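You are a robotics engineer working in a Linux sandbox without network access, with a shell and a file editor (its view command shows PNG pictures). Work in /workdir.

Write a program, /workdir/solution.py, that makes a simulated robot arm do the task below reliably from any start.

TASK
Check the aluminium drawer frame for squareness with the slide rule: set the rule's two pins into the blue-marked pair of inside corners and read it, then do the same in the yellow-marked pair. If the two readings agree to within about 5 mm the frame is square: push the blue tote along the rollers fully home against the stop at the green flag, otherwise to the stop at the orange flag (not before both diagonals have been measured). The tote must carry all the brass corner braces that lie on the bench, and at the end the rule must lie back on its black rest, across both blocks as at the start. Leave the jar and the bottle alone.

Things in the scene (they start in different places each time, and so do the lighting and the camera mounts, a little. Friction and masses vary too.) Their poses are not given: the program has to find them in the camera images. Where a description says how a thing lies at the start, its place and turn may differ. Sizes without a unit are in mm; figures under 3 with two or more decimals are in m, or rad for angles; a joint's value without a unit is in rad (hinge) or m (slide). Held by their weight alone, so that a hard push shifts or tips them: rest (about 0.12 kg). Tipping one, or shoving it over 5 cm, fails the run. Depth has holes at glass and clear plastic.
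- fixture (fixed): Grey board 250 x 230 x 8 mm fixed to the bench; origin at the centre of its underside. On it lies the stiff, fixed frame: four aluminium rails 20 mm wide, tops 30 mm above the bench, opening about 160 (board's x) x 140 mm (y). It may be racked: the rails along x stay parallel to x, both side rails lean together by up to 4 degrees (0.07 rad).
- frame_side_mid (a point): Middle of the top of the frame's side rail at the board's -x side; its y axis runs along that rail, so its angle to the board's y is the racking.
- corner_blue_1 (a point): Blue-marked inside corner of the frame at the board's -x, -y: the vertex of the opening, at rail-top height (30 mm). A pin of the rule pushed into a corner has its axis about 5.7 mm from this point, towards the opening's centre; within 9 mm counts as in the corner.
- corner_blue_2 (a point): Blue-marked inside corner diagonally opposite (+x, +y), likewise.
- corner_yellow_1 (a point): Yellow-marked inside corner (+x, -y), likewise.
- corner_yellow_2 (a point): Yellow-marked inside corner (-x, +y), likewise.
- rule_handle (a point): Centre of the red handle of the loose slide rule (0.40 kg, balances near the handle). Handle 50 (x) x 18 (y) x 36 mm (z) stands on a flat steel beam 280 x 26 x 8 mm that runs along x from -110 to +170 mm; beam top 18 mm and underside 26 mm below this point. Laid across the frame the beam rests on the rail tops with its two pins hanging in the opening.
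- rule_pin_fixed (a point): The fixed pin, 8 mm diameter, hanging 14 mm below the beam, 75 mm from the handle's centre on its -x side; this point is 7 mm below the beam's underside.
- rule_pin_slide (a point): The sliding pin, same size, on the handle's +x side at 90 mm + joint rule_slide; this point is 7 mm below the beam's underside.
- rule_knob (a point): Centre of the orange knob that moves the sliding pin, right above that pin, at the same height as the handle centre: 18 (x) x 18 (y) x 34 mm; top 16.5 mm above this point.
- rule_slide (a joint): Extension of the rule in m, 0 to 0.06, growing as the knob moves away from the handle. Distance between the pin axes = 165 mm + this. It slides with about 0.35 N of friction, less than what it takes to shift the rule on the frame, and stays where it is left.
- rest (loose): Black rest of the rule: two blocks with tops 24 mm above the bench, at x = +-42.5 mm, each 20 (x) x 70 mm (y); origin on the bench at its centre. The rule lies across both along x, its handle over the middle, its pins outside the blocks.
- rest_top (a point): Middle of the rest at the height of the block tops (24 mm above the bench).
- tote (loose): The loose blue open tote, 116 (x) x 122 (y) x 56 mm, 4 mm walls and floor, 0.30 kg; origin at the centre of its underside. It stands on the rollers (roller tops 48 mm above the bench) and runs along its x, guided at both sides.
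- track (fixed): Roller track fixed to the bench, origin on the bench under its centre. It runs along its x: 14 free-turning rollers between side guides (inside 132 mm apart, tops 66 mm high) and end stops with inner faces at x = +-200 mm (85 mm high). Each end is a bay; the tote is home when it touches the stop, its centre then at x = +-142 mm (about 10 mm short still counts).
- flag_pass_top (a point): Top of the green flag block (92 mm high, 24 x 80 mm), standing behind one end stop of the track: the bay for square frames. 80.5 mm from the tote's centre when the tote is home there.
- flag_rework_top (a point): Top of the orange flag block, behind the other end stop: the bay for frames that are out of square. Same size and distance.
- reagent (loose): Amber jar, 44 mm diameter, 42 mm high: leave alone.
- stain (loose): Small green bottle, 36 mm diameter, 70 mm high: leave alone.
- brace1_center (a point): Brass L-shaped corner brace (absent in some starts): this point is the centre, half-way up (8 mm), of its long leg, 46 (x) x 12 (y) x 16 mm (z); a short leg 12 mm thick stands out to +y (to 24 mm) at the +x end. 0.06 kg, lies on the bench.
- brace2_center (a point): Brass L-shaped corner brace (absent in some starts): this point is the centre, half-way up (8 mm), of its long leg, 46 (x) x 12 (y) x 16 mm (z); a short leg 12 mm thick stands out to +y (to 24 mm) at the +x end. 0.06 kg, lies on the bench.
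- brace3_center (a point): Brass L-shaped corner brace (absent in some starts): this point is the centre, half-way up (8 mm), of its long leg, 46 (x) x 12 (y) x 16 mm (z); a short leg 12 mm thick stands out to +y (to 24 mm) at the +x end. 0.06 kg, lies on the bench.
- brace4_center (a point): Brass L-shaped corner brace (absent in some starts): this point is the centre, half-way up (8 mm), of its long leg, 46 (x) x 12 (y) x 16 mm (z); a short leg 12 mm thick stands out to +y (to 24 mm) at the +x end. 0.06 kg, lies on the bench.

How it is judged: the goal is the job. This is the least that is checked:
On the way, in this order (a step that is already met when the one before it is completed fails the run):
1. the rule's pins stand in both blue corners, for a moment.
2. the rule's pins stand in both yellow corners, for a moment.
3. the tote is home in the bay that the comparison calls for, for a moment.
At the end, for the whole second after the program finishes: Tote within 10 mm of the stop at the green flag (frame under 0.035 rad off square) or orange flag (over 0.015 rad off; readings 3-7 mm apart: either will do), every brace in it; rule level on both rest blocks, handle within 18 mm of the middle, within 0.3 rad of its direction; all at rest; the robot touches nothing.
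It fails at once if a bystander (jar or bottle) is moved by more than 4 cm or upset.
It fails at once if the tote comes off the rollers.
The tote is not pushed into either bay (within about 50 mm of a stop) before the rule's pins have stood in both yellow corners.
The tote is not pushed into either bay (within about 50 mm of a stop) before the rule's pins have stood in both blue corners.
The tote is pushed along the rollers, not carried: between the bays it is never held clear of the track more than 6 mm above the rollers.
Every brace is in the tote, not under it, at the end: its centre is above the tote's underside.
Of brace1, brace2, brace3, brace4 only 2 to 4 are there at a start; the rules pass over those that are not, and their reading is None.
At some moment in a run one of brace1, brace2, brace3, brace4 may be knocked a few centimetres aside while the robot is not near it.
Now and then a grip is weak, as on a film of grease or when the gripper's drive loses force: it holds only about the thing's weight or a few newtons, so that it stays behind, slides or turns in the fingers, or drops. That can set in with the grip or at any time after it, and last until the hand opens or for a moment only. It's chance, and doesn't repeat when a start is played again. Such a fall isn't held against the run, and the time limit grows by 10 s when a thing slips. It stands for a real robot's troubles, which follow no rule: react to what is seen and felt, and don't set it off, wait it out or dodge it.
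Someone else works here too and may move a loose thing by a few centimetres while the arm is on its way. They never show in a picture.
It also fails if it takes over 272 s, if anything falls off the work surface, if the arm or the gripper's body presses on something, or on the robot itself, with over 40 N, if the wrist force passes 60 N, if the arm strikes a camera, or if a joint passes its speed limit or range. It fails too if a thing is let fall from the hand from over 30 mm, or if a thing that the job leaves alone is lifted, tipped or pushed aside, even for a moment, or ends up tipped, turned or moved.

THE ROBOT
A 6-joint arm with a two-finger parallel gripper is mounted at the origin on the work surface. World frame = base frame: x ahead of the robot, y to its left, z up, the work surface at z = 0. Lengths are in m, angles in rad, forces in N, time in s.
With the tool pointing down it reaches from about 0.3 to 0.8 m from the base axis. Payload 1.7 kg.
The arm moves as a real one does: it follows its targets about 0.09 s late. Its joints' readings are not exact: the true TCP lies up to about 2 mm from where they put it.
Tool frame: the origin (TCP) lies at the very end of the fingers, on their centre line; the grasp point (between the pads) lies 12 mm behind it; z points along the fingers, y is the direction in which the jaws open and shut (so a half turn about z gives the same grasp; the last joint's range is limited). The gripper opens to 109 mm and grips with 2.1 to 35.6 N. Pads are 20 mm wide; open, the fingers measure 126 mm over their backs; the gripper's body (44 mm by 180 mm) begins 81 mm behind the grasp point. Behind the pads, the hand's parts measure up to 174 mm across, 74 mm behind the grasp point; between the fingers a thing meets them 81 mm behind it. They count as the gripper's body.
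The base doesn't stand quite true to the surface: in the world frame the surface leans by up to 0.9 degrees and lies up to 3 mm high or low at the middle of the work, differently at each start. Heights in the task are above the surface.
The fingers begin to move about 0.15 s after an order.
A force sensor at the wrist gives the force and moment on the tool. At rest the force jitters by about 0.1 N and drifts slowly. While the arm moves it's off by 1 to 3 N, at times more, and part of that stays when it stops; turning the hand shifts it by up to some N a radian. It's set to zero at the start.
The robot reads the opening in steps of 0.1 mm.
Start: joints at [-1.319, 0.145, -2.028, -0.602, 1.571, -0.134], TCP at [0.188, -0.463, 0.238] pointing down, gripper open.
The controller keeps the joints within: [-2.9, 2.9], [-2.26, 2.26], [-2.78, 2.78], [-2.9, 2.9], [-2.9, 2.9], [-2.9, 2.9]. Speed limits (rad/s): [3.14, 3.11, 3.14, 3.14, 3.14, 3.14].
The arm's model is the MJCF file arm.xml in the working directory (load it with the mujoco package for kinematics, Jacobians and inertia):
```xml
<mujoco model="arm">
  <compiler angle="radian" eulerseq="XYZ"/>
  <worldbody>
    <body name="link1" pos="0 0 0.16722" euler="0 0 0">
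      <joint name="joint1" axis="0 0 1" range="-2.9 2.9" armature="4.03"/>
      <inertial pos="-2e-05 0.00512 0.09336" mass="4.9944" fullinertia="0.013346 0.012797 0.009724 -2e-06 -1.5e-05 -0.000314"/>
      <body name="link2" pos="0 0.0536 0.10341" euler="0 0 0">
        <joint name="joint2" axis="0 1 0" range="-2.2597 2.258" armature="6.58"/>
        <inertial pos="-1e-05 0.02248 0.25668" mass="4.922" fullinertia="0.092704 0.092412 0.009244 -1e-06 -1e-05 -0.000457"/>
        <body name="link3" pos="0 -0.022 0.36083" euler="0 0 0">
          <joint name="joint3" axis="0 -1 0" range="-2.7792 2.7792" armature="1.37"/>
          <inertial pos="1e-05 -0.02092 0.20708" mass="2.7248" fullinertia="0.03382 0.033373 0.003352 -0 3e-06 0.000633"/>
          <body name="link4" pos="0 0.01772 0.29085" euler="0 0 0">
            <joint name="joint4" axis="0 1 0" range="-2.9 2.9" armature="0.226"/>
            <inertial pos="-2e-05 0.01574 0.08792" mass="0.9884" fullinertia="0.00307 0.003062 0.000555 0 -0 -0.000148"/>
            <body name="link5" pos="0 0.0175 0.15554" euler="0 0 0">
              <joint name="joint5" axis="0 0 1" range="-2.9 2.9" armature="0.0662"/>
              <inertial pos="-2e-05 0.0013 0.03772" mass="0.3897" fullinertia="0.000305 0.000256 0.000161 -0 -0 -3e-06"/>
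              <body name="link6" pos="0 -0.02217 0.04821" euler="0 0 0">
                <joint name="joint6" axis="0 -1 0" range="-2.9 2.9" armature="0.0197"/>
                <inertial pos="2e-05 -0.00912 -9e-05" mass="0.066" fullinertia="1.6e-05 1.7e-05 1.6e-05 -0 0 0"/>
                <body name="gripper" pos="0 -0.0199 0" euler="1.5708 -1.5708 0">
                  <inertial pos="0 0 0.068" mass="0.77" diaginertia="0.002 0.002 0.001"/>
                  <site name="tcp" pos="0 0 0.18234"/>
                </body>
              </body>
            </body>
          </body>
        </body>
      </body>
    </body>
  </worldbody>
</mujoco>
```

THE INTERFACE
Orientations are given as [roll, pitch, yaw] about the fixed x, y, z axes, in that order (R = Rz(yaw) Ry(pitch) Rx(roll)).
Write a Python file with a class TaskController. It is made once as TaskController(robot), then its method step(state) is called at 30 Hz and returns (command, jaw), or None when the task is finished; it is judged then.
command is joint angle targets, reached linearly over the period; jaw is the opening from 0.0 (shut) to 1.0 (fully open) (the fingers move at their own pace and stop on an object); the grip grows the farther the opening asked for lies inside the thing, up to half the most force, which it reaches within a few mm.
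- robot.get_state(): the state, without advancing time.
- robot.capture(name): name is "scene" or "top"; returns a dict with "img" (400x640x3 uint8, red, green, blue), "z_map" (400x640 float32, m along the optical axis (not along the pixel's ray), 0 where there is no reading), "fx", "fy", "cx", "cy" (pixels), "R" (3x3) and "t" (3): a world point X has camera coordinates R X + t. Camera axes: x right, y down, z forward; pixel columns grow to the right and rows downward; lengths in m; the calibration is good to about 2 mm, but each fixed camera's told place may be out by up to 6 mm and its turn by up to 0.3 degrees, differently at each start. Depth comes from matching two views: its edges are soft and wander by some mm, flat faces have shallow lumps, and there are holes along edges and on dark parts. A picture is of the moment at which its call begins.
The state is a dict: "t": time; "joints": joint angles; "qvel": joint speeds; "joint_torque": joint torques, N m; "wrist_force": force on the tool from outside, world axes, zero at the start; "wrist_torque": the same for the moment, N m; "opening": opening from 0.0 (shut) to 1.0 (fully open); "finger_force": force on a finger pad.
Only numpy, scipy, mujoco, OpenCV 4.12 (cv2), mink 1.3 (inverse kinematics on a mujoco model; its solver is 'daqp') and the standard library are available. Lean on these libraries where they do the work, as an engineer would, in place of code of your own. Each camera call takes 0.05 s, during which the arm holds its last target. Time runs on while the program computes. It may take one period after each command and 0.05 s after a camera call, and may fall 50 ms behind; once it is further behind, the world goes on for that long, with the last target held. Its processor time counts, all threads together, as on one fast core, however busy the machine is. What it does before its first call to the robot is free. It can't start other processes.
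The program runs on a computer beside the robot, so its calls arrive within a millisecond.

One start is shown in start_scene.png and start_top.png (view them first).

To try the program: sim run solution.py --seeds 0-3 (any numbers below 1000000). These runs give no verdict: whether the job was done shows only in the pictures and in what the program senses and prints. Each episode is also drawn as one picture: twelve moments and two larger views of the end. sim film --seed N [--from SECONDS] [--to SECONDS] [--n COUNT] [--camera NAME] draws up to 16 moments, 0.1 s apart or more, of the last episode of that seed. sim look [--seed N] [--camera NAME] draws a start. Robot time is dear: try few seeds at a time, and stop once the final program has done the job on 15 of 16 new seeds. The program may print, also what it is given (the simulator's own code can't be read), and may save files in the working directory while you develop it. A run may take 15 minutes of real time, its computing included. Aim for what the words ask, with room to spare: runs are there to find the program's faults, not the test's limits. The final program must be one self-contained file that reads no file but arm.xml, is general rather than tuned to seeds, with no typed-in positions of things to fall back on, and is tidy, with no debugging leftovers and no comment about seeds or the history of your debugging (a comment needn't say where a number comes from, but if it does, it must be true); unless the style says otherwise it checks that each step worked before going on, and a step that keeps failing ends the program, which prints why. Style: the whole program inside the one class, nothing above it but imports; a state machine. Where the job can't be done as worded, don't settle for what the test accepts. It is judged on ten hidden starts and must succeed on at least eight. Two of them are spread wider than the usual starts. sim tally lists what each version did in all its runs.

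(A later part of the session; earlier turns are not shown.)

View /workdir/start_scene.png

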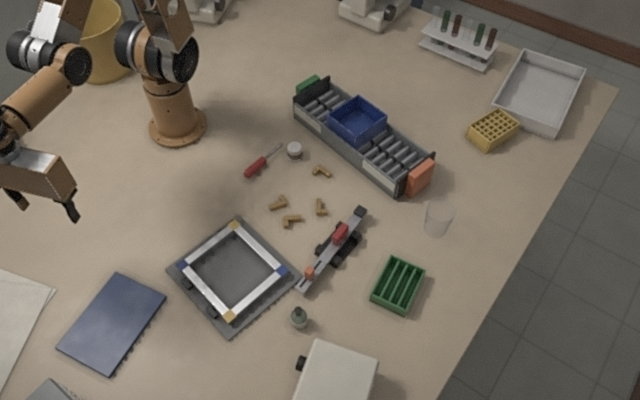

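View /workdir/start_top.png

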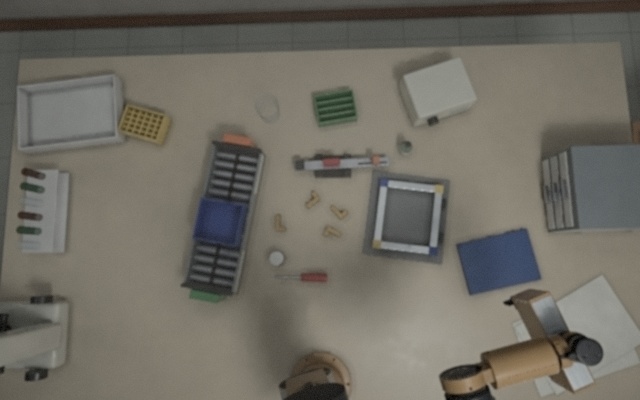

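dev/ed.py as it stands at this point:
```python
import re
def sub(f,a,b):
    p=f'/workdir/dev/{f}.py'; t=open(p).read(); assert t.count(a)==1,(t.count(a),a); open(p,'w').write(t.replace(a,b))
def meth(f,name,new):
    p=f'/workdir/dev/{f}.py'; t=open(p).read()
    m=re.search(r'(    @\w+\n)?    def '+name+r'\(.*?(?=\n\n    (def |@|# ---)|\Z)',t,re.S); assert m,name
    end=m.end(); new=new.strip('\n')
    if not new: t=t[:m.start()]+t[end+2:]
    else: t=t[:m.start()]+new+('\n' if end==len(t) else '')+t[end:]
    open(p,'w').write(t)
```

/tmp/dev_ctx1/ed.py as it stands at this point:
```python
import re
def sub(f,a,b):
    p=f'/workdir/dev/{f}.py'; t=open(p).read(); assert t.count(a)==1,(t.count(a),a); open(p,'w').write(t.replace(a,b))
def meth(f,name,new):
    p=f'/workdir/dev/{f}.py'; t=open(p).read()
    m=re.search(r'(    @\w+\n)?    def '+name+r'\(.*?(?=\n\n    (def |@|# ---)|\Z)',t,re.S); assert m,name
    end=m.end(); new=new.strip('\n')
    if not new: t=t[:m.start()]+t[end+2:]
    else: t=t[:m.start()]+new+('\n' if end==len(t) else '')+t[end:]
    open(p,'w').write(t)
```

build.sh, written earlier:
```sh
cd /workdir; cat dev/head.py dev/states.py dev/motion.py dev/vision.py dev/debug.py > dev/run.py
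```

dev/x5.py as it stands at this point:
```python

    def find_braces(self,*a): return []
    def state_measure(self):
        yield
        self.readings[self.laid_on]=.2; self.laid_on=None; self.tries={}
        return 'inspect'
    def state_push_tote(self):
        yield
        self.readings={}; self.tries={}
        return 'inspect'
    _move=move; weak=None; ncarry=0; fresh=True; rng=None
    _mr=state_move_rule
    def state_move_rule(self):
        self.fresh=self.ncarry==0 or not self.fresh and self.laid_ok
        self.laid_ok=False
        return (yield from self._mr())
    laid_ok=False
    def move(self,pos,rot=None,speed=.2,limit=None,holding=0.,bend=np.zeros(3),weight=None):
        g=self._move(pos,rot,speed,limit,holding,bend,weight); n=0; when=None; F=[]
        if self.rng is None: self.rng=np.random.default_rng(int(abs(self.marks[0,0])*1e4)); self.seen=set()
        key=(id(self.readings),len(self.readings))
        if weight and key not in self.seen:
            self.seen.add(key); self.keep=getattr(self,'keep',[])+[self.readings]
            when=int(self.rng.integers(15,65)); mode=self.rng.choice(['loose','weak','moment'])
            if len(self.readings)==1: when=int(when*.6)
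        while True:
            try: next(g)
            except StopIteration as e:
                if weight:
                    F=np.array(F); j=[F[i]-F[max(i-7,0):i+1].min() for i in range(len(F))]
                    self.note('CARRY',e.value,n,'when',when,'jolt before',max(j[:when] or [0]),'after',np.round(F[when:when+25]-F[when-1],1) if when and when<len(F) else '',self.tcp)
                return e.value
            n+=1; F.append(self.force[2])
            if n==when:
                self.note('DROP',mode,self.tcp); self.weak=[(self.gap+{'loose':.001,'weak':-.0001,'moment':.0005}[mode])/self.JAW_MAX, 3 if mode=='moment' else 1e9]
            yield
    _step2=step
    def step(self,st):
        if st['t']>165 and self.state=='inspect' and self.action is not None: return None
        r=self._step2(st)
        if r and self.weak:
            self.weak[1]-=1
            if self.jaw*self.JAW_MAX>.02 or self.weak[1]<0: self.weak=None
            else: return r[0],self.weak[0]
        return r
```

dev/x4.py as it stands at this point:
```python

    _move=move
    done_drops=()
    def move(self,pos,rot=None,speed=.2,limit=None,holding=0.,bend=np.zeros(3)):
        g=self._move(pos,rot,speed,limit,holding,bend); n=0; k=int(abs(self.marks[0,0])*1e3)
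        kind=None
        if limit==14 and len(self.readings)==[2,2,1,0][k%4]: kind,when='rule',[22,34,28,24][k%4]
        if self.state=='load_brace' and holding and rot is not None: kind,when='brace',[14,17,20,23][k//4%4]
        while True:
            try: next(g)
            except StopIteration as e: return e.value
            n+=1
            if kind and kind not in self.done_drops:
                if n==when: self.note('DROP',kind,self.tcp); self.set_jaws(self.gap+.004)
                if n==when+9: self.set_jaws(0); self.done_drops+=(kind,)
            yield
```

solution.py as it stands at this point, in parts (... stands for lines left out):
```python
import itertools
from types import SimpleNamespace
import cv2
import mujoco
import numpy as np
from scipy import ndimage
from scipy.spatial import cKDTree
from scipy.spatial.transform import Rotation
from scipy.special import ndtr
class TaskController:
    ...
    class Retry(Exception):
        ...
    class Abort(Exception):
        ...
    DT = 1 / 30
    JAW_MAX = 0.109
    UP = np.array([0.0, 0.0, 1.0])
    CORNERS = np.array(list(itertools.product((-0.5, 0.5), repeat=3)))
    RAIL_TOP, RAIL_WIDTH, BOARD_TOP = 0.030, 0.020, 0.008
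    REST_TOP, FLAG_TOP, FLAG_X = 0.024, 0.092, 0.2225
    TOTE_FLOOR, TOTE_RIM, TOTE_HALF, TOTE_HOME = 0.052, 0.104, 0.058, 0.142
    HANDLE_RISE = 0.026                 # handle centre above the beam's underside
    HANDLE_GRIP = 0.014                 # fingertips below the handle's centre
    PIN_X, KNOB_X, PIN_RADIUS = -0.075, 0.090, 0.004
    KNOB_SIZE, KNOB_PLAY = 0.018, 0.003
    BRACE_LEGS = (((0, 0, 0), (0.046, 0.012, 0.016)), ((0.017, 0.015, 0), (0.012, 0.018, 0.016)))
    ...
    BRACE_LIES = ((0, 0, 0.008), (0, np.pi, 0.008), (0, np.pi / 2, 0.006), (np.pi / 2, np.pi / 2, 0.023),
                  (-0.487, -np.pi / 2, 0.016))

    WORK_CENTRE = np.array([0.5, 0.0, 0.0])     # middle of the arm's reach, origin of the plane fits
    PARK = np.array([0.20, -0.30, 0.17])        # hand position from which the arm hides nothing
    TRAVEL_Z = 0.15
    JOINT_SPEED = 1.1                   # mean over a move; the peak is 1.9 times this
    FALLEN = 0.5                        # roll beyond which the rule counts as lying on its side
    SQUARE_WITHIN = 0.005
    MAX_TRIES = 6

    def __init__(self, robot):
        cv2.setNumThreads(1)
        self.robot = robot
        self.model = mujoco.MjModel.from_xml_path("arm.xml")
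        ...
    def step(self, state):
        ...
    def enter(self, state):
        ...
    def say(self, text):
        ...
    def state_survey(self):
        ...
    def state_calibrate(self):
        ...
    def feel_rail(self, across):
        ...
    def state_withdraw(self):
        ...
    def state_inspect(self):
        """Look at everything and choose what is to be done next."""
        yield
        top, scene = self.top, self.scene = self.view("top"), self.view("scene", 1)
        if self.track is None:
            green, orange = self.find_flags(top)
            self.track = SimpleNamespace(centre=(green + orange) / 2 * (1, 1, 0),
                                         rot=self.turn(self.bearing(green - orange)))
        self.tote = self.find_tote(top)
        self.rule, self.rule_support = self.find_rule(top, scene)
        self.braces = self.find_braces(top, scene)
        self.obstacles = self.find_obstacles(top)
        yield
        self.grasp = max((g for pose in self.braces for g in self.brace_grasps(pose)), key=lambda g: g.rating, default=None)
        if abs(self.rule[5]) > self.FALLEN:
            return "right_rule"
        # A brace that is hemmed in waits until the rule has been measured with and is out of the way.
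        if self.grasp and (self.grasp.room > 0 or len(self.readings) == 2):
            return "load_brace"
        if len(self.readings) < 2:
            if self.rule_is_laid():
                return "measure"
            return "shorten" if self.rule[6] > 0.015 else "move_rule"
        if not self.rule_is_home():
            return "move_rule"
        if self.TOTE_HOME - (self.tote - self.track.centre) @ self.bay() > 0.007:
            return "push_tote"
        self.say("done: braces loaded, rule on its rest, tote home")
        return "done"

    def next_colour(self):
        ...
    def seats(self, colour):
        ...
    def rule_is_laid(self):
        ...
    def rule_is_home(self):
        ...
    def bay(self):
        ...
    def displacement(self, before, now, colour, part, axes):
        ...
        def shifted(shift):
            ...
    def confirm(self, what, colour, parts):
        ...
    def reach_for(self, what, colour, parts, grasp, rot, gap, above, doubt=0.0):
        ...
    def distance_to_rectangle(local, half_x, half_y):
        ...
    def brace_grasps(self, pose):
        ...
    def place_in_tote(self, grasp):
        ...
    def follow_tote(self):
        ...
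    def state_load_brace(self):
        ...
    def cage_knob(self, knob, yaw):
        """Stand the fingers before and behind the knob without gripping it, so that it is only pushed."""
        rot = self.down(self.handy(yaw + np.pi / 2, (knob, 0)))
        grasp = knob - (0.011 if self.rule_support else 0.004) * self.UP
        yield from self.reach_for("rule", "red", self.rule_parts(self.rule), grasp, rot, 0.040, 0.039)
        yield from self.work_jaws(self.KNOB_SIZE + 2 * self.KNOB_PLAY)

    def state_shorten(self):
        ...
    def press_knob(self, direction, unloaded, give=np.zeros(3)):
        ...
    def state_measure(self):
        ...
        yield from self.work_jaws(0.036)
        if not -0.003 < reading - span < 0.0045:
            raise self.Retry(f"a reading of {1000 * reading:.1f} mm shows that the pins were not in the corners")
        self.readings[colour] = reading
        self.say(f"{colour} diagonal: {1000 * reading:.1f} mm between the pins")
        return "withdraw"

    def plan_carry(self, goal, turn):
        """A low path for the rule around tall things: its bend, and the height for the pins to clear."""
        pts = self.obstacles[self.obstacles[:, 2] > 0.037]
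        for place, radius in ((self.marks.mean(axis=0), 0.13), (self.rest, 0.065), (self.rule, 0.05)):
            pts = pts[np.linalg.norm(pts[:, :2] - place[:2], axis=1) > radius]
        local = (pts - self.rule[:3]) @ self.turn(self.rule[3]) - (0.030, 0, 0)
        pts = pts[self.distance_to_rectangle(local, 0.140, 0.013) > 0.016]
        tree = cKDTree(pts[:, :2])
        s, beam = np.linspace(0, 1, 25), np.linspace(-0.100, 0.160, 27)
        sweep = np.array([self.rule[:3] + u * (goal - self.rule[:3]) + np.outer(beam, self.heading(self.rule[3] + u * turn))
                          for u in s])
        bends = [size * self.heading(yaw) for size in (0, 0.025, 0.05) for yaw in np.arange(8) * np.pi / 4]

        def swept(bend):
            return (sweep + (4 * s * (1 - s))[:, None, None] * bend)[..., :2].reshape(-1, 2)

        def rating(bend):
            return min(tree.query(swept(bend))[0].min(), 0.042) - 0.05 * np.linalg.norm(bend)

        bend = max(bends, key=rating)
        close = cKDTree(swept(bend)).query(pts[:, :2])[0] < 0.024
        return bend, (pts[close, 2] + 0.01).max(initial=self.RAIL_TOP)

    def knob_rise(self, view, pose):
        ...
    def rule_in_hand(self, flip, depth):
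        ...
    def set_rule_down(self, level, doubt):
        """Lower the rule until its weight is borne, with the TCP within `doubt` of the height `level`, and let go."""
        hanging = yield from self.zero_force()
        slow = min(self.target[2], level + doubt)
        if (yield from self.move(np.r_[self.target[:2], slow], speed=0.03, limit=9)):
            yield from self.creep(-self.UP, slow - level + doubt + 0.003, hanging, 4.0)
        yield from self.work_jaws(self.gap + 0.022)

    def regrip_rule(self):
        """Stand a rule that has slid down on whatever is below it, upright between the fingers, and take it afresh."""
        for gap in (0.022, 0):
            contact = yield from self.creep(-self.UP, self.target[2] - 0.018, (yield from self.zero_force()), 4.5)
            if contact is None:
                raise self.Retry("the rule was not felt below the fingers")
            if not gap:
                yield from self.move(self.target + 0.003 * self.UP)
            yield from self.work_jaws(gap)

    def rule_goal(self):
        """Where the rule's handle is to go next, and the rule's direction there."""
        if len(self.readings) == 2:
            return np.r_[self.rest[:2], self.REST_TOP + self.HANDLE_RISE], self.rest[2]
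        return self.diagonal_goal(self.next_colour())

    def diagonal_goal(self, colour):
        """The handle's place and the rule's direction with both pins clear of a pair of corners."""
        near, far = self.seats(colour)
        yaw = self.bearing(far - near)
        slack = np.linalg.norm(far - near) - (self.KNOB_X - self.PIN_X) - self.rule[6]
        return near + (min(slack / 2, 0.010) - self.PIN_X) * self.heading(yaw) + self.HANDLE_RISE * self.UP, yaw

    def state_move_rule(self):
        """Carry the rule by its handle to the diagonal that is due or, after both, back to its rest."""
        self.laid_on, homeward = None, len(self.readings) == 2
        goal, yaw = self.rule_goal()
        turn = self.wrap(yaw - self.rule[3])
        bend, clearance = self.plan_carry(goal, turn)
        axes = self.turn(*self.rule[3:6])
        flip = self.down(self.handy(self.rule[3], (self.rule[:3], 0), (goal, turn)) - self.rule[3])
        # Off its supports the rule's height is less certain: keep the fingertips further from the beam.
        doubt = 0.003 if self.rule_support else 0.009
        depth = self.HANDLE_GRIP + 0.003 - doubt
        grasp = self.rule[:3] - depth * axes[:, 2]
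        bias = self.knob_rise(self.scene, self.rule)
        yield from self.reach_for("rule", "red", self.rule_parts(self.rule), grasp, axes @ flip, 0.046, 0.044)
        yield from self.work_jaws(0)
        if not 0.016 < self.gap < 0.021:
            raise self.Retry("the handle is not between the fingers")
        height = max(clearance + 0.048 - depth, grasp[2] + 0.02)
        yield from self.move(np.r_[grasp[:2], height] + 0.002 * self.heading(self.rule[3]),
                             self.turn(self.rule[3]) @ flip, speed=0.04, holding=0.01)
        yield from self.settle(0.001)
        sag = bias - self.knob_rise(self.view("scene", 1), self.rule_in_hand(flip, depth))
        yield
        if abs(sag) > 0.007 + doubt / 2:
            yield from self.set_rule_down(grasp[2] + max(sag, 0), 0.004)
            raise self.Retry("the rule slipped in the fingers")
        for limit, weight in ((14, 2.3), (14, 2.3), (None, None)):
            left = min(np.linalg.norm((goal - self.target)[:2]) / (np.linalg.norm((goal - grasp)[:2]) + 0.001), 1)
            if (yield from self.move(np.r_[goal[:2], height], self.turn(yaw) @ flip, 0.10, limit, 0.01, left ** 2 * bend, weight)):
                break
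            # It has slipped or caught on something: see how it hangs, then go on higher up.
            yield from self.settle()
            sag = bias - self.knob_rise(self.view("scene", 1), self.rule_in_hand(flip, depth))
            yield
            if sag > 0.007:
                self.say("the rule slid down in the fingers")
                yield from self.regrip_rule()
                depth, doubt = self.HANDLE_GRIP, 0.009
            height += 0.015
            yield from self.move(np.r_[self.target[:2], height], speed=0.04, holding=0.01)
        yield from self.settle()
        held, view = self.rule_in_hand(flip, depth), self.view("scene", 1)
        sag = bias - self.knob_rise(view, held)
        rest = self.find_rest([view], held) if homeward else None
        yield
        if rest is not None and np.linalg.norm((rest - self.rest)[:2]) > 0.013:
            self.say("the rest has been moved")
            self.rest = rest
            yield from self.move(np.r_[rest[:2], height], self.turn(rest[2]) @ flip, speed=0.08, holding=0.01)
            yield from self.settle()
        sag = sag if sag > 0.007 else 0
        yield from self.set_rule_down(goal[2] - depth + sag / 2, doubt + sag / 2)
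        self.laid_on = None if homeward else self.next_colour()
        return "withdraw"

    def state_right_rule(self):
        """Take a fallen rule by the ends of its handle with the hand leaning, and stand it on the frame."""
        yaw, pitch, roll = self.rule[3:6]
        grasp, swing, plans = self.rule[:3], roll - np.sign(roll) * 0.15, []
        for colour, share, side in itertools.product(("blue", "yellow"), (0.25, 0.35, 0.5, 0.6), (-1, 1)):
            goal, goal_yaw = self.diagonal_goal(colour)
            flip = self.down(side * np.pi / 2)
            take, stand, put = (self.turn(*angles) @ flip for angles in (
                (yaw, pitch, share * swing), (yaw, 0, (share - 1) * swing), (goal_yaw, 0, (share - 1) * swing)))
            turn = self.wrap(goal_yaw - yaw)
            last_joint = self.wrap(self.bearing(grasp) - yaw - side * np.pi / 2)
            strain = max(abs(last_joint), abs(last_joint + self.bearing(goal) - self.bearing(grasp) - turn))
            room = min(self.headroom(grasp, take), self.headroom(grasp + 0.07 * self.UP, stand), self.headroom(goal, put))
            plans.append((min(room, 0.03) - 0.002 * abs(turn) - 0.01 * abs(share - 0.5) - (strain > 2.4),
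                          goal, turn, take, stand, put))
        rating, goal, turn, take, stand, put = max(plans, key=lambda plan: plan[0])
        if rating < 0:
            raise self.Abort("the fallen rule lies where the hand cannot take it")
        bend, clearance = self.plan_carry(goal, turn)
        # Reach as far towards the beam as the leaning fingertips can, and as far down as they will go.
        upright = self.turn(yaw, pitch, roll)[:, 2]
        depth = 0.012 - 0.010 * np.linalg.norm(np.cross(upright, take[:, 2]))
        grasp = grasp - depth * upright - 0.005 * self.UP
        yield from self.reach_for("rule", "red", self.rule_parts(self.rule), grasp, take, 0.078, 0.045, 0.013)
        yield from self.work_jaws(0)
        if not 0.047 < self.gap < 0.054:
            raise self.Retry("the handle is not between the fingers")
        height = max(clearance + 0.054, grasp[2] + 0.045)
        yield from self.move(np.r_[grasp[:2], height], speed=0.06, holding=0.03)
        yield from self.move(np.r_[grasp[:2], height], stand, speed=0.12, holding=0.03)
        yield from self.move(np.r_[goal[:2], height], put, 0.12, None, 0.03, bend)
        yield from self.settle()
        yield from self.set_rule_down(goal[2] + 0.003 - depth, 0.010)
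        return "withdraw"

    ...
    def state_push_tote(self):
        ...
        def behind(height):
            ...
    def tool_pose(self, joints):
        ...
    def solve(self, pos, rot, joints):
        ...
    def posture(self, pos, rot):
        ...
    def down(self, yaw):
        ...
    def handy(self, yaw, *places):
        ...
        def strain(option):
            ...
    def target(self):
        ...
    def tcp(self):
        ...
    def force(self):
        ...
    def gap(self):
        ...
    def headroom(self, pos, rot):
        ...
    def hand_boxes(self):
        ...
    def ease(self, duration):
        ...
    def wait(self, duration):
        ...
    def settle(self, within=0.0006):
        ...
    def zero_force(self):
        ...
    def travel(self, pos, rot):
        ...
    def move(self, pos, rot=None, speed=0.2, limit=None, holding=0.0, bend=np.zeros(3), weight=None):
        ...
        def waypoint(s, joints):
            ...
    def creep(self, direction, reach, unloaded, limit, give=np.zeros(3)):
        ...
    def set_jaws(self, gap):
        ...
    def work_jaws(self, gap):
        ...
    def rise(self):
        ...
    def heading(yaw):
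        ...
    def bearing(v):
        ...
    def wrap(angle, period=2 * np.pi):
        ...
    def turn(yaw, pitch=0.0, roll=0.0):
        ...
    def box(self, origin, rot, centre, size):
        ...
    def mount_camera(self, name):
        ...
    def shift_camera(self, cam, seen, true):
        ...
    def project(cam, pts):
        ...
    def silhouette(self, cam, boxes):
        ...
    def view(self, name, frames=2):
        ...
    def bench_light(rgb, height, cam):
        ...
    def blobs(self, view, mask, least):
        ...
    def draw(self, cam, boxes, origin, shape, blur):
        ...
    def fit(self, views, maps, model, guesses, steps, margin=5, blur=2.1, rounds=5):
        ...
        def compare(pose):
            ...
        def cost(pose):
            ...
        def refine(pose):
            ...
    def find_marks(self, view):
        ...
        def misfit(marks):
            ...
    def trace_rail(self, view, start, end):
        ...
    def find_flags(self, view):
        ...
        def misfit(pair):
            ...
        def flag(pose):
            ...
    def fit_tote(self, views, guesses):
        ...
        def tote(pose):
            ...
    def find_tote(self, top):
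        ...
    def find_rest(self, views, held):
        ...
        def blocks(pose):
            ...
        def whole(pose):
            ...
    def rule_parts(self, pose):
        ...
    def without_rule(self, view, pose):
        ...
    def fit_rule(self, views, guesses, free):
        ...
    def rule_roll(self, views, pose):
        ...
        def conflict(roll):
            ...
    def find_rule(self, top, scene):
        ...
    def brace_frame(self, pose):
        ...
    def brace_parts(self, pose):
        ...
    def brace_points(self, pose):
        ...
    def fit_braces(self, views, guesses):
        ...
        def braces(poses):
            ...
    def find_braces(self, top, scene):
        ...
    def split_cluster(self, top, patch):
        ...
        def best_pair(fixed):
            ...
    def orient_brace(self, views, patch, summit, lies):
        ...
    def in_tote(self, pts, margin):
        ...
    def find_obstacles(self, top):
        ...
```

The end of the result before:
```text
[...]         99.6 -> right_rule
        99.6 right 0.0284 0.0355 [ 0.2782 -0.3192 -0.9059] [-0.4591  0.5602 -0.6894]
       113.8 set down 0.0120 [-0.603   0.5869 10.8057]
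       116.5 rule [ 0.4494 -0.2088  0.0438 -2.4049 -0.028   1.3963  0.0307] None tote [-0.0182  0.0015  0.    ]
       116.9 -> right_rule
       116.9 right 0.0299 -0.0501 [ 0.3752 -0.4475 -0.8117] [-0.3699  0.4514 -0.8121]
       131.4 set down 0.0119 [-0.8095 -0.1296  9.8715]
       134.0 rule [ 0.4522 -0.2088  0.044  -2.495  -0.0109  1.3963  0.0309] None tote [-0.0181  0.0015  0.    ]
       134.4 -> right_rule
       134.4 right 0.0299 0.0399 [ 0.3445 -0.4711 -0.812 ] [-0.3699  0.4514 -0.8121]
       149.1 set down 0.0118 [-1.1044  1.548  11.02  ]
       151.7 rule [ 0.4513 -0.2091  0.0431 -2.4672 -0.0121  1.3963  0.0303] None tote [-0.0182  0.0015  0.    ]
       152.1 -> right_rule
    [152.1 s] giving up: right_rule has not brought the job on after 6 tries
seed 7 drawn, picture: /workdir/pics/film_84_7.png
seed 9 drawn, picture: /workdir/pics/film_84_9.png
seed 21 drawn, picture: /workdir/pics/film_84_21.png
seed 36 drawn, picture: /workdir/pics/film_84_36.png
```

```bash
cd /workdir && cp /tmp/dev_ctx1/motion.py dev/motion.py && python - <<'E'
import sys; sys.path.insert(0,'dev'); from ed import *
sub('states','''            return "shorten" if self.rule[6] > 0.015 else "move_rule"
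''','''            return "shorten" if self.rule[6] > self.SHORT and self.rule_support else "move_rule"
''')
sub('head','''    SQUARE_WITHIN =''','''    SHORT = 0.015                       # extension up to which the pins drop easily into a diagonal
    SQUARE_WITHIN =''')
sub('states','''        grasp = knob - (0.011 if self.rule_support else 0.004) * self.UP
''','''        grasp = knob - 0.011 * self.UP
''')
meth('states','plan_carry','''
    def tall_things(self):
        """Points of what the rule could strike when carried low, leaving out the rule itself."""
        pts = self.obstacles[self.obstacles[:, 2] > 0.037]
        for place, radius in ((self.marks.mean(axis=0), 0.13), (self.rest, 0.065), (self.rule, 0.05)):
            pts = pts[np.linalg.norm(pts[:, :2] - place[:2], axis=1) > radius]
        local = (pts - self.rule[:3]) @ self.turn(self.rule[3]) - (0.030, 0, 0)
        return pts[self.distance_to_rectangle(local, 0.140, 0.030 if abs(self.rule[5]) > self.FALLEN else 0.013) > 0.016]

    def plan_carry(self, goal, turn):
        """A low path for the rule around tall things: its bend, and the height for the pins to clear."""
        pts = self.tall_things()
        tree = cKDTree(pts[:, :2])
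        s, beam = np.linspace(0, 1, 25), np.linspace(-0.100, 0.160, 27)
        sweep = np.array([self.rule[:3] + u * (goal - self.rule[:3]) + np.outer(beam, self.heading(self.rule[3] + u * turn))
                          for u in s])
        bends = [size * self.heading(yaw) for size in (0, 0.025, 0.05) for yaw in np.arange(8) * np.pi / 4]

        def swept(bend):
            return (sweep + (4 * s * (1 - s))[:, None, None] * bend)[..., :2].reshape(-1, 2)

        def rating(bend):
            return min(tree.query(swept(bend))[0].min(), 0.042) - 0.05 * np.linalg.norm(bend)

        bend = max(bends, key=rating)
        close = cKDTree(swept(bend)).query(pts[:, :2])[0] < 0.024
        self.note("carry", bend, rating(bend), pts[close, 2].max(initial=0))
        return bend, (pts[close, 2] + 0.01).max(initial=self.RAIL_TOP)
''')
meth('states','regrip_rule','''
    def feel_down(self):
        """Inch down until something bears the hand."""
        if (yield from self.creep(-self.UP, self.target[2] - 0.018, (yield from self.zero_force()), 4.5)) is None:
            raise self.Retry("the rule was not felt below the fingers")
        self.note("regrip", self.tcp, self.gap)

    def regrip_rule(self):
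        """Stand a rule that has slid down on whatever is below it, upright between the fingers, and take it afresh."""
        yield from self.feel_down()
        yield from self.work_jaws(0.022)
        yield from self.feel_down()
        yield from self.move(self.target + 0.004 * self.UP)
        yield from self.work_jaws(0)

    def carry_rule(self, goal, rot, bend, sag):
        """Carry the rule level to above `goal`, halting at any jolt so that a slipped rule is not dragged.

        `sag()` tells how much too low it is seen to hang. Returns whether it had to be taken afresh."""
        start, height, afresh = self.target, self.target[2], False
        for _ in range(6):
            left = min(np.linalg.norm((goal - self.target)[:2]) / (np.linalg.norm((goal - start)[:2]) + 0.001), 1)
            felt = [self.force]
            for _ in self.move(np.r_[goal[:2], height], rot, speed=0.1, holding=0.01, bend=left ** 2 * bend):
                yield
                usual, caught = np.median(felt[-8:], axis=0), np.linalg.norm(self.force - felt[0]) > 14
                if caught or (self.force - usual)[2] > 2.4:
                    break
                felt.append(self.force)
            else:
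                return afresh
            self.command = self.sensed["joints"].copy()
            yield from self.wait(0.3)
            lighter = ((yield from self.zero_force()) - usual)[2]
            self.note("HALT", caught, lighter, self.tcp)
            if caught or lighter > 2 or abs(sag()) > 0.006:
                self.say("the rule has slid down in the fingers or caught on something: taking it afresh")
                yield from self.regrip_rule()
                height, afresh = height + 0.012, True
                yield from self.move(np.r_[self.target[:2], height], speed=0.04, holding=0.01)
        raise self.Abort("the rule keeps slipping or catching on the way")
''')
meth('states','rule_goal','''
    def rule_goal(self):
        """Where the rule's handle is to go next, and the rule's direction there."""
        if len(self.readings) == 2:
            return np.r_[self.rest[:2], self.REST_TOP + self.HANDLE_RISE], self.rest[2]
        if self.rule[6] > self.SHORT:
            return self.place_across()
        near, far = self.seats(self.next_colour())
        yaw = self.bearing(far - near)
        slack = np.linalg.norm(far - near) - (self.KNOB_X - self.PIN_X) - self.rule[6]
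        return near + (min(slack / 2, 0.010) - self.PIN_X) * self.heading(yaw) + self.HANDLE_RISE * self.UP, yaw
''')
meth('states','diagonal_goal','''
    def place_across(self):
        """Handle's place and direction for the rule to lie across the frame's short way, at any extension.

        The fixed pin then hangs inside the frame and the sliding pin outside it."""
        side = min(self.marks[2:] - self.marks[0], key=np.linalg.norm)
        tall, places = cKDTree(self.tall_things()[:, :2]), []
        for yaw, aside in itertools.product((self.bearing(side), self.bearing(-side)), (0, -0.03, 0.03)):
            rot = self.turn(yaw)
            at = self.marks.mean(axis=0) + rot @ (0.019, aside, self.HANDLE_RISE)
            room = tall.query((at + np.outer(np.linspace(-0.11, 0.17, 29), rot[:, 0]))[:, :2])[0].min()
            places.append((min(room, 0.05) - 0.1 * abs(aside) - 0.008 * abs(self.wrap(yaw - self.rest[2])), at, yaw))
        return max(places, key=lambda place: place[0])[1:]
''')
meth('states','state_move_rule','''
    def state_move_rule(self):
        """Carry the rule by its handle to the diagonal that is due or, after both, back to its rest."""
        self.laid_on, homeward = None, len(self.readings) == 2
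        goal, yaw = self.rule_goal()
        turn = self.wrap(yaw - self.rule[3])
        bend, clearance = self.plan_carry(goal, turn)
        axes = self.turn(*self.rule[3:6])
        flip = self.down(self.handy(self.rule[3], (self.rule[:3], 0), (goal, turn)) - self.rule[3])
        # Off its supports the rule's height is less certain: keep the fingertips further from the beam.
        doubt = 0.003 if self.rule_support else 0.009
        depth = self.HANDLE_GRIP + 0.003 - doubt
        grasp = self.rule[:3] - depth * axes[:, 2]
        bias = self.knob_rise(self.scene, self.rule)

        def seen_sag(view=None):
            return bias - self.knob_rise(view or self.view("scene", 1), self.rule_in_hand(flip, depth))

        yield from self.reach_for("rule", "red", self.rule_parts(self.rule), grasp, axes @ flip, 0.046, 0.044)
        yield from self.work_jaws(0)
        self.note("gripped", self.gap, self.sensed["finger_force"])
        if not 0.016 < self.gap < 0.021:
            raise self.Retry("the handle is not between the fingers")
        height = max(clearance + 0.050 - depth, grasp[2] + 0.02)
        yield from self.move(np.r_[grasp[:2], height] + 0.002 * self.heading(self.rule[3]),
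                             self.turn(self.rule[3]) @ flip, speed=0.04, holding=0.01)
        yield from self.settle(0.001)
        sag = seen_sag()
        yield
        if abs(sag) > 0.007 + doubt / 2:
            yield from self.set_rule_down(grasp[2] + max(sag, 0), 0.004)
            raise self.Retry("the rule slipped in the fingers")
        if (yield from self.carry_rule(goal, self.turn(yaw) @ flip, bend, seen_sag)):
            depth, doubt = self.HANDLE_GRIP, 0.009
        yield from self.settle()
        view = self.view("scene", 1)
        sag = seen_sag(view)
        rest = self.find_rest([view], self.rule_in_hand(flip, depth)) if homeward else None
        yield
        if rest is not None and np.linalg.norm((rest - self.rest)[:2]) > 0.013:
            self.say("the rest has been moved")
            self.rest = rest
            yield from self.move(np.r_[rest[:2], self.target[2]], self.turn(rest[2]) @ flip, speed=0.08, holding=0.01)
            yield from self.settle()
        sag = sag if sag > 0.007 else 0
        yield from self.set_rule_down(goal[2] - depth + sag / 2, doubt + sag / 2)
        self.laid_on = None if homeward else self.next_colour()
        return "withdraw"
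''')
sub('states','''        grasp, swing, plans = self.rule[:3], roll - np.sign(roll) * 0.15, []
        for colour, share, side in itertools.product(("blue", "yellow"), (0.25, 0.35, 0.5, 0.6), (-1, 1)):
            goal, goal_yaw = self.diagonal_goal(colour)
''','''        goal, goal_yaw = self.place_across()
        turn = self.wrap(goal_yaw - yaw)
        grasp, swing, plans = self.rule[:3], roll - np.sign(roll) * 0.15, []
        # The swing is shared between the hand's lean when it takes the rule and when it sets it down.
        for share, side in itertools.product((0.15, 0.25, 0.35, 0.5, 0.6, 0.7), (-1, 1)):
''')
sub('states','''            turn = self.wrap(goal_yaw - yaw)
            last_joint''','''            last_joint''')
sub('states','''            plans.append((min(room, 0.03) - 0.002 * abs(turn) - 0.01 * abs(share - 0.5) - (strain > 2.4),
                          goal, turn, take, stand, put))
        rating, goal, turn, take, stand, put = max''','''            plans.append((min(room, 0.03) - 0.01 * abs(share - 0.5) - (strain > 2.4), take, stand, put))
        rating, take, stand, put = max''')
sub('states','and stand it on the frame."""','and stand it across the frame."""')
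E
python - <<'E'
import re
t=open('/workdir/dev/x5.py').read()
a=t.index('    _mr=state_move_rule'); b=t.index('    _step2=step')
t=t[:a]+'''    def move(self,pos,rot=None,speed=.2,limit=None,holding=0.,bend=np.zeros(3)):
        g=self._move(pos,rot,speed,limit,holding,bend); n=0; when=None
        if self.rng is None: self.rng=np.random.default_rng(int(abs(self.marks[0,0])*1e4)+1); self.seen=set()
        key=(id(self.readings),len(self.readings))
        if speed==.1 and holding==.01 and key not in self.seen:
            self.seen.add(key); self.keep=getattr(self,'keep',[])+[self.readings]
            when=int(self.rng.integers(25,70)); mode=self.rng.choice(['loose','loose','loose','moment'])
            if len(self.readings)==1: when=int(when*.7)
        while True:
            try: next(g)
            except StopIteration as e: return e.value
            n+=1
            if n==when:
                self.note('DROP',mode,self.tcp); self.weak=[(self.gap+{'loose':.0006,'moment':.0008}[mode])/self.JAW_MAX, 4 if mode=='moment' else 1e9]
            yield
'''+t[b:]
t=t.replace("st['t']>165","st['t']>160")
open('/workdir/dev/x5.py','w').write(t)
E
sh dev/build.sh; cat dev/run.py dev/x5.py > dev/exp.py; timeout 1200 sim run dev/exp.py --seeds 7,9,21,36 > dev/o6.txt 2>&1; grep -E "seed|peaks|DROP|HALT|s\]|regrip|set down|rule \[|right|PEAK|FAST|Error|line " dev/o6.txt | cut -c1-200
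```

```text
seed 7: ran (174.49 s, 3.67 s of it while the program computed)
  peaks (forces smoothed over 0.04 s; joint_speed as a share of its limit): {'wrist_N': 12.7, 'joint_speed': 0.64}; upsets: ['brace2 knocked at 30.2 s']
        18.3 rule [ 0.671  -0.0614  0.05   -1.5916  0.      0.      0.021 ] 0.0240 tote [0.0111 0.004  0.    ]
        26.5 rule [ 0.6712 -0.0614  0.05   -1.5963  0.      0.      0.0058] 0.0240 tote [0.011  0.0039 0.    ]
        33.3 DROP loose [ 0.6428 -0.0914  0.066 ]
        33.9 HALT False 4.3733 [ 0.6231 -0.1122  0.0676]
    [ 33.9 s] the rule has slid down in the fingers or caught on something: taking it afresh
        34.3 regrip [ 0.6237 -0.1119  0.0672] 0.0185
        35.5 regrip [ 0.6235 -0.1119  0.0668] 0.0220
    [ 36.2 s] move_rule: the thing slipped out of the fingers
        38.3 rule [ 0.6187 -0.116   0.0474 -1.8382  0.0088  0.      0.0078] None tote [0.0111 0.0039 0.    ]
        49.8 set down -0.0020 [-0.1922  0.3251  4.6204]
        52.4 rule [ 0.4765 -0.2568  0.056  -2.555   0.      0.      0.0078] 0.0300 tote [0.0111 0.0039 0.    ]
        52.8 rule [ 0.4764 -0.2568  0.056  -2.5534  0.      0.      0.0076] 0.0300 tote [0.0111 0.0039 0.    ]
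        59.3 DROP moment [ 0.4727 -0.2575  0.0654]
        59.9 HALT False 3.8789 [ 0.4699 -0.2568  0.0637]
    [ 59.9 s] the rule has slid down in the fingers or caught on something: taking it afresh
        63.3 regrip [ 0.4709 -0.2572  0.0518] 0.0180
        64.5 regrip [ 0.4709 -0.2572  0.0511] 0.0220
        72.1 set down -0.0014 [-0.6928  0.8495  4.22  ]
        74.4 rule [ 0.4522 -0.2553  0.056  -0.8416  0.      0.      0.0085] 0.0300 tote [0.011  0.0039 0.    ]
        74.8 rule [ 0.4525 -0.2555  0.056  -0.8426  0.      0.      0.0083] 0.0300 tote [0.0111 0.0039 0.    ]
        82.5 DROP loose [ 0.5617 -0.1272  0.0659]
        83.1 HALT False 4.5241 [ 0.587  -0.1081  0.0657]
    [ 83.1 s] the rule has slid down in the fingers or caught on something: taking it afresh
        93.7 regrip [ 0.5873 -0.1086  0.0256] 0.0185
        94.9 regrip [ 0.5883 -0.1089  0.0253] 0.0220
    [ 95.6 s] move_rule: the thing slipped out of the fingers
        97.8 rule [ 0.6273 -0.0945  0.0297 -1.3403 -0.0033 -0.6981  0.0075] None tote [0.011  0.0039 0.    ]
        98.1 -> right_rule
        98.1 right 0.0300 -0.3701 [-0.2628 -0.065  -0.9627] [ 0.268  -0.0376 -0.9627]
       115.0 set down -0.0009 [-0.9696  1.1471  4.8036]
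       117.2 rule [ 0.4494 -0.2834  0.056  -1.7089  0.      0.      0.0077] 0.0300 tote [0.0111 0.004  0.    ]
       128.6 set down 0.0004 [-1.1412  0.7     4.3708]
       131.5 rule [ 0.6758 -0.061   0.05   -1.4843  0.      0.      0.0064] 0.0240 tote [0.0111 0.0038 0.    ]
       131.9 rule [ 0.6764 -0.061   0.05   -1.4852  0.      0.      0.0064] 0.0240 tote [0.011  0.0039 0.    ]
       138.6 DROP moment [ 0.6539 -0.0848  0.066 ]
       139.2 HALT False 4.0465 [ 0.6358 -0.1035  0.0676]
    [139.2 s] the rule has slid down in the fingers or caught on something: taking it afresh
    [151.5 s] move_rule: the rule was not felt below the fingers
       153.9 rule [ 0.5889 -0.1102  0.0168 -1.5635 -0.0218  1.2217  0.0045] None tote [0.011  0.0039 0.    ]
       154.3 -> right_rule
       154.3 right 0.0285 -0.1469 [ 0.3665 -0.0176 -0.9302] [-0.6354  0.0893 -0.767 ]
       170.5 set down 0.0003 [-0.7567  1.0356  4.1996]
seed 9: ran (172.52 s, 2.89 s of it while the program computed)
  peaks (forces smoothed over 0.04 s; joint_speed as a share of its limit): {'wrist_N': 21.05, 'joint_speed': 0.64}; upsets: ['brace1 was moved 22 mm at 20.6 s', 'brace4 knocked at 39.2 s']
        15.8 PEAK calibrate 23.8844 5.2333
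        18.3 rule [ 0.6257  0.0084  0.05   -1.7498  0.      0.      0.0411] 0.0240 tote [ 0.0135 -0.0019  0.    ]
        25.9 rule [ 0.626   0.0088  0.05   -1.7519  0.      0.      0.0081] 0.0240 tote [ 0.0134 -0.0019  0.    ]
        33.4 DROP loose [ 0.5631 -0.1927  0.066 ]
        34.0 HALT False 4.1727 [ 0.5532 -0.226   0.0677]
    [ 34.0 s] the rule has slid down in the fingers or caught on something: taking it afresh
        41.8 regrip [ 0.553  -0.225   0.0375] 0.0185
        42.8 regrip [ 0.553  -0.2251  0.0371] 0.0220
        49.1 set down 0.0015 [-0.6403  0.8978  4.228 ]
        51.8 rule [ 0.5247 -0.3098  0.056  -2.2987  0.      0.      0.0094] 0.0300 tote [ 0.0135 -0.0015  0.    ]
        52.2 rule [ 0.5249 -0.3099  0.056  -2.3001  0.      0.      0.0095] 0.0300 tote [ 0.0134 -0.0019  0.    ]
        58.8 DROP moment [ 0.5198 -0.3108  0.0641]
        59.4 HALT False 2.9819 [ 0.5183 -0.311   0.0649]
    [ 59.4 s] the rule has slid down in the fingers or caught on something: taking it afresh
        59.8 regrip [ 0.5183 -0.3111  0.0649] 0.0179
        64.0 regrip [ 0.5186 -0.3106  0.0512] 0.0220
        71.2 set down -0.0019 [-0.723   0.0513  4.4711]
        73.7 rule [ 0.5037 -0.307   0.056  -0.6078  0.      0.      0.0092] 0.0300 tote [ 0.0135 -0.0019  0.    ]
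        74.1 rule [ 0.5037 -0.307   0.056  -0.6073  0.      0.      0.0091] 0.0300 tote [ 0.0135 -0.0015  0.    ]
        80.5 DROP loose [ 0.5371 -0.2233  0.0638]
        81.2 HALT False 3.7271 [ 0.5497 -0.1907  0.0642]
    [ 81.2 s] the rule has slid down in the fingers or caught on something: taking it afresh
        82.7 regrip [ 0.5501 -0.1917  0.0599] 0.0186
        89.6 regrip [ 0.5495 -0.1914  0.0351] 0.0220
        97.3 set down -0.0004 [-0.7852  0.6063  4.3429]
       100.4 rule [ 0.6267  0.0076  0.05   -1.6692  0.      0.      0.0102] 0.0240 tote [ 0.0135 -0.0019  0.    ]
       101.0 rule [ 0.6267  0.0076  0.05   -1.6677  0.      0.      0.0101] 0.0240 tote [ 0.0135 -0.0019  0.    ]
       107.8 DROP loose [ 0.5915 -0.1055  0.0661]
       108.4 HALT False 4.1381 [ 0.5824 -0.135   0.0671]
    [108.4 s] the rule has slid down in the fingers or caught on something: taking it afresh
       113.4 regrip [ 0.5824 -0.1343  0.0474] 0.0185
       117.8 regrip [ 0.5828 -0.1347  0.0331] 0.0220
       124.9 set down -0.0005 [-0.7831  0.0687  4.7946]
       127.6 rule [ 0.522  -0.3128  0.056  -2.2896  0.      0.      0.0074] 0.0300 tote [ 0.0134 -0.0019  0.    ]
       128.0 rule [ 0.5223 -0.3138  0.056  -2.2962  0.      0.      0.0069] 0.0300 tote [ 0.0135 -0.0019  0.    ]
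       134.9 DROP moment [ 0.5132 -0.3117  0.064 ]
       135.5 HALT False 3.3746 [ 0.5117 -0.3113  0.0649]
    [135.5 s] the rule has slid down in the fingers or caught on something: taking it afresh
       135.9 regrip [ 0.5118 -0.3114  0.0648] 0.0180
       140.1 regrip [ 0.5118 -0.3112  0.0512] 0.0220
       146.7 set down -0.0017 [-1.1424  0.5677  5.0426]
       149.1 rule [ 0.5038 -0.3075  0.056  -0.6008  0.      0.      0.0064] 0.0300 tote [ 0.0135 -0.0019  0.    ]
       149.5 rule [ 0.5039 -0.3074  0.056  -0.6004  0.      0.      0.0061] 0.0300 tote [ 0.0135 -0.0019  0.    ]
       156.2 DROP loose [ 0.5454 -0.2021  0.0639]
       156.8 HALT False 3.5381 [ 0.5558 -0.173   0.0644]
    [156.8 s] the rule has slid down in the fingers or caught on something: taking it afresh
       157.6 regrip [ 0.5562 -0.174   0.0633] 0.0186
       163.3 regrip [ 0.5555 -0.1737  0.0434] 0.0220
       168.1 set down 0.0096 [ 0.1931 -0.585   4.0418]
seed 21: ran (180.43 s, 3.17 s of it while the program computed)
  peaks (forces smoothed over 0.04 s; joint_speed as a share of its limit): {'wrist_N': 28.39, 'joint_speed': 0.64}; upsets: ['brace3 knocked at 40.5 s']
        15.0 PEAK calibrate 31.4906 5.2667
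        17.4 rule [ 0.6295 -0.0546  0.05   -1.4264  0.      0.      0.0102] 0.0240 tote [ 0.0338 -0.0023  0.    ]
        24.1 DROP loose [ 0.5846 -0.0882  0.0661]
        24.7 HALT False 4.0412 [ 0.5666 -0.1073  0.0681]
    [ 24.7 s] the rule has slid down in the fingers or caught on something: taking it afresh
        32.9 regrip [ 0.5663 -0.1066  0.035 ] 0.0186
        33.9 regrip [ 0.5662 -0.1067  0.0346] 0.0220
        41.3 set down -0.0015 [-0.0296  0.1388  4.3963]
        43.8 rule [ 0.4727 -0.2392  0.056  -2.5779  0.      0.      0.0117] 0.0300 tote [ 0.0338 -0.0023  0.    ]
        44.2 rule [ 0.4725 -0.239   0.056  -2.5789  0.      0.      0.0114] 0.0300 tote [ 0.0338 -0.0023  0.    ]
        50.9 DROP loose [ 0.4684 -0.2397  0.0653]
        51.5 HALT False 4.1437 [ 0.4662 -0.2391  0.0643]
    [ 51.5 s] the rule has slid down in the fingers or caught on something: taking it afresh
        54.9 regrip [ 0.4663 -0.2389  0.0518] 0.0185
        55.9 regrip [ 0.4661 -0.2388  0.0511] 0.0220
        63.4 set down -0.0019 [-0.8814  0.149   4.3541]
        65.7 rule [ 0.4506 -0.2334  0.056  -0.8669  0.      0.      0.0118] 0.0300 tote [ 0.0338 -0.0023  0.    ]
        66.1 rule [ 0.4507 -0.2338  0.056  -0.8648  0.      0.      0.0114] 0.0300 tote [ 0.0338 -0.0023  0.    ]
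        73.0 DROP moment [ 0.4924 -0.1252  0.0687]
        73.6 HALT False 4.0532 [ 0.5072 -0.1075  0.0683]
    [ 73.6 s] the rule has slid down in the fingers or caught on something: taking it afresh
        81.8 regrip [ 0.5072 -0.1082  0.037 ] 0.0005
        83.2 regrip [ 0.5081 -0.1085  0.0366] 0.0220
    [ 83.9 s] move_rule: the thing slipped out of the fingers
        86.0 rule [ 0.5235 -0.0928  0.0362 -0.9292 -0.0746  0.6981  0.0136] None tote [ 0.0338 -0.0024  0.    ]
        86.3 -> right_rule
        86.3 right 0.0300 -0.7896 [ 0.2598  0.1045 -0.96  ] [-0.2677  0.0399 -0.9627]
       100.5 set down 0.0040 [-0.1803  0.2341  4.5276]
       102.9 rule [ 0.4654 -0.265   0.056  -1.7379  0.      0.      0.0134] 0.0300 tote [ 0.0338 -0.0024  0.    ]
       113.9 set down -0.0008 [-1.1081  0.3125  4.609 ]
       116.8 rule [ 0.634  -0.0545  0.05   -1.5061  0.      0.      0.0121] 0.0240 tote [ 0.0338 -0.0023  0.    ]
       117.4 rule [ 0.634  -0.0545  0.05   -1.5073  0.      0.      0.0122] 0.0240 tote [ 0.0338 -0.0024  0.    ]
       123.4 DROP loose [ 0.6243 -0.0683  0.0658]
       124.1 HALT False 3.6095 [ 0.616  -0.0803  0.0685]
    [124.1 s] the rule has slid down in the fingers or caught on something: taking it afresh
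       126.3 regrip [ 0.6165 -0.0795  0.0596] 0.0186
       132.9 regrip [ 0.6157 -0.0791  0.0363] 0.0220
       136.6 HALT True 1.6284 [ 0.509  -0.1985  0.0802]
    [136.6 s] the rule has slid down in the fingers or caught on something: taking it afresh
       137.7 regrip [ 0.5098 -0.1967  0.0751] 0.0186
       139.4 regrip [ 0.5099 -0.198   0.0716] 0.0220
    [140.1 s] move_rule: the thing slipped out of the fingers
       140.1 PEAK move_rule 26.3440 136.2083
       142.1 rule [ 0.5224 -0.1989  0.0498 -2.5317  0.068   0.      0.0113] None tote [ 0.0338 -0.0024  0.    ]
       155.0 set down -0.0092 [-0.6354  0.1584  4.4923]
       157.6 rule [ 0.4735 -0.2387  0.056  -2.5861  0.      0.      0.0109] 0.0300 tote [ 0.0338 -0.0024  0.    ]
       158.0 rule [ 0.4735 -0.2386  0.056  -2.5861  0.      0.      0.011 ] 0.0300 tote [ 0.0338 -0.0023  0.    ]
       165.3 DROP loose [ 0.4613 -0.2369  0.0635]
       165.9 HALT False 4.2407 [ 0.4593 -0.2369  0.0644]
    [165.9 s] the rule has slid down in the fingers or caught on something: taking it afresh
       169.3 regrip [ 0.4593 -0.2367  0.0517] 0.0185
       170.4 regrip [ 0.4591 -0.2365  0.0511] 0.0220
       176.8 set down -0.0015 [-0.5191  0.3199  4.2089]
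seed 36: ran (184.15 s, 3.58 s of it while the program computed)
  peaks (forces smoothed over 0.04 s; joint_speed as a share of its limit): {'wrist_N': 26.49, 'joint_speed': 0.64}; upsets: ['brace2 knocked at 55.5 s']
        15.9 PEAK calibrate 31.2562 5.7333
        18.2 rule [ 0.6728 -0.0453  0.05   -1.6082  0.      0.      0.0462] 0.0240 tote [-0.0182  0.0015  0.    ]
        26.3 rule [ 0.6726 -0.0454  0.05   -1.6076  0.      0.      0.0072] 0.0240 tote [-0.0181  0.0016  0.    ]
        33.1 DROP loose [ 0.6176 -0.0766  0.0662]
        33.8 HALT False 3.2063 [ 0.5952 -0.0929  0.0678]
    [ 33.8 s] the rule has slid down in the fingers or caught on something: taking it afresh
        44.1 regrip [ 0.5953 -0.0922  0.0266] 0.0186
        45.2 regrip [ 0.596  -0.0924  0.0263] 0.0220
    [ 45.9 s] move_rule: the thing slipped out of the fingers
    [ 48.2 s] inspect: the rule's beam is not in sight
    [ 48.7 s] inspect: the rule's beam is not in sight
    [ 49.2 s] inspect: the rule's beam is not in sight
    [ 49.7 s] inspect: the rule's beam is not in sight
    [ 50.2 s] inspect: the rule's beam is not in sight
        50.7 rule [ 0.6325 -0.1007  0.029  -1.6253 -0.017  -0.6981  0.0071] None tote [-0.0182  0.0015  0.    ]
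        51.0 -> right_rule
        51.0 right 0.0300 0.0371 [-0.2711 -0.0016 -0.9625] [ 0.2706 -0.0047 -0.9627]
        66.8 set down -0.0010 [-0.4759  0.7764  4.332 ]
        69.1 rule [ 0.4438 -0.2693  0.056  -1.5646  0.      0.      0.0082] 0.0300 tote [-0.0181  0.0015  0.    ]
        78.0 set down 0.0001 [0.0199 0.3298 4.0755]
        81.3 rule [ 0.4649 -0.2433  0.056  -2.4564  0.      0.      0.0062] 0.0300 tote [-0.0181  0.0016  0.    ]
        81.8 rule [ 0.4649 -0.2437  0.056  -2.459   0.      0.      0.0062] 0.0300 tote [-0.0182  0.0016  0.    ]
        88.8 DROP moment [ 0.4546 -0.243   0.0634]
        89.4 HALT False 2.6270 [ 0.4526 -0.243   0.0641]
    [ 89.4 s] the rule has slid down in the fingers or caught on something: taking it afresh
        89.7 regrip [ 0.4528 -0.243   0.0641] 0.0180
        93.7 regrip [ 0.453  -0.2427  0.0512] 0.0220
       100.2 set down -0.0013 [-0.1984  0.499   4.9085]
       102.5 rule [ 0.4422 -0.2398  0.056  -0.7492  0.      0.      0.0068] 0.0300 tote [-0.0181  0.0015  0.    ]
       102.9 rule [ 0.442  -0.2395  0.056  -0.7474  0.      0.      0.007 ] 0.0300 tote [-0.0181  0.0016  0.    ]
       109.2 DROP loose [ 0.4527 -0.2127  0.0648]
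       109.8 HALT False 4.0935 [ 0.4588 -0.1989  0.065 ]
    [109.8 s] the rule has slid down in the fingers or caught on something: taking it afresh
       116.9 regrip [ 0.4586 -0.1996  0.0378] 0.0185
       118.0 regrip [ 0.4587 -0.1997  0.0375] 0.0220
       126.9 set down -0.0001 [-0.9244 -0.4334  4.5314]
       129.8 rule [ 0.6828 -0.0481  0.05   -1.5139  0.      0.      0.0061] 0.0240 tote [-0.0182  0.0016  0.    ]
       130.5 rule [ 0.6831 -0.0481  0.05   -1.5268  0.      0.      0.0057] 0.0240 tote [-0.0182  0.0016  0.    ]
       138.1 DROP moment [ 0.5984 -0.0779  0.0663]
       138.7 HALT False 3.8879 [ 0.5789 -0.0951  0.0687]
    [138.7 s] the rule has slid down in the fingers or caught on something: taking it afresh
       141.8 regrip [ 0.5792 -0.0942  0.0563] 0.0179
       147.7 regrip [ 0.5786 -0.0943  0.036 ] 0.0220
       155.2 set down -0.0008 [-0.6782  0.2161  4.367 ]
       157.9 rule [ 0.4685 -0.2404  0.056  -2.4616  0.      0.      0.0046] 0.0300 tote [-0.0182  0.0015  0.    ]
       158.3 rule [ 0.4685 -0.2402  0.056  -2.4509  0.      0.      0.0051] 0.0300 tote [-0.0182  0.0014  0.    ]
       164.6 DROP loose [ 0.4665 -0.242   0.0666]
       165.2 HALT False 5.4063 [ 0.4658 -0.2426  0.0665]
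    [165.2 s] the rule has slid down in the fingers or caught on something: taking it afresh
       165.8 regrip [ 0.4664 -0.243   0.0662] 0.0186
       171.4 regrip [ 0.4665 -0.2424  0.0467] 0.0220
       180.6 set down -0.0042 [-0.6432  0.2534  4.5442]
seed 7 drawn, picture: /workdir/pics/film_88_7.png
seed 9 drawn, picture: /workdir/pics/film_88_9.png
seed 21 drawn, picture: /workdir/pics/film_88_21.png
seed 36 drawn, picture: /workdir/pics/film_88_36.png
```

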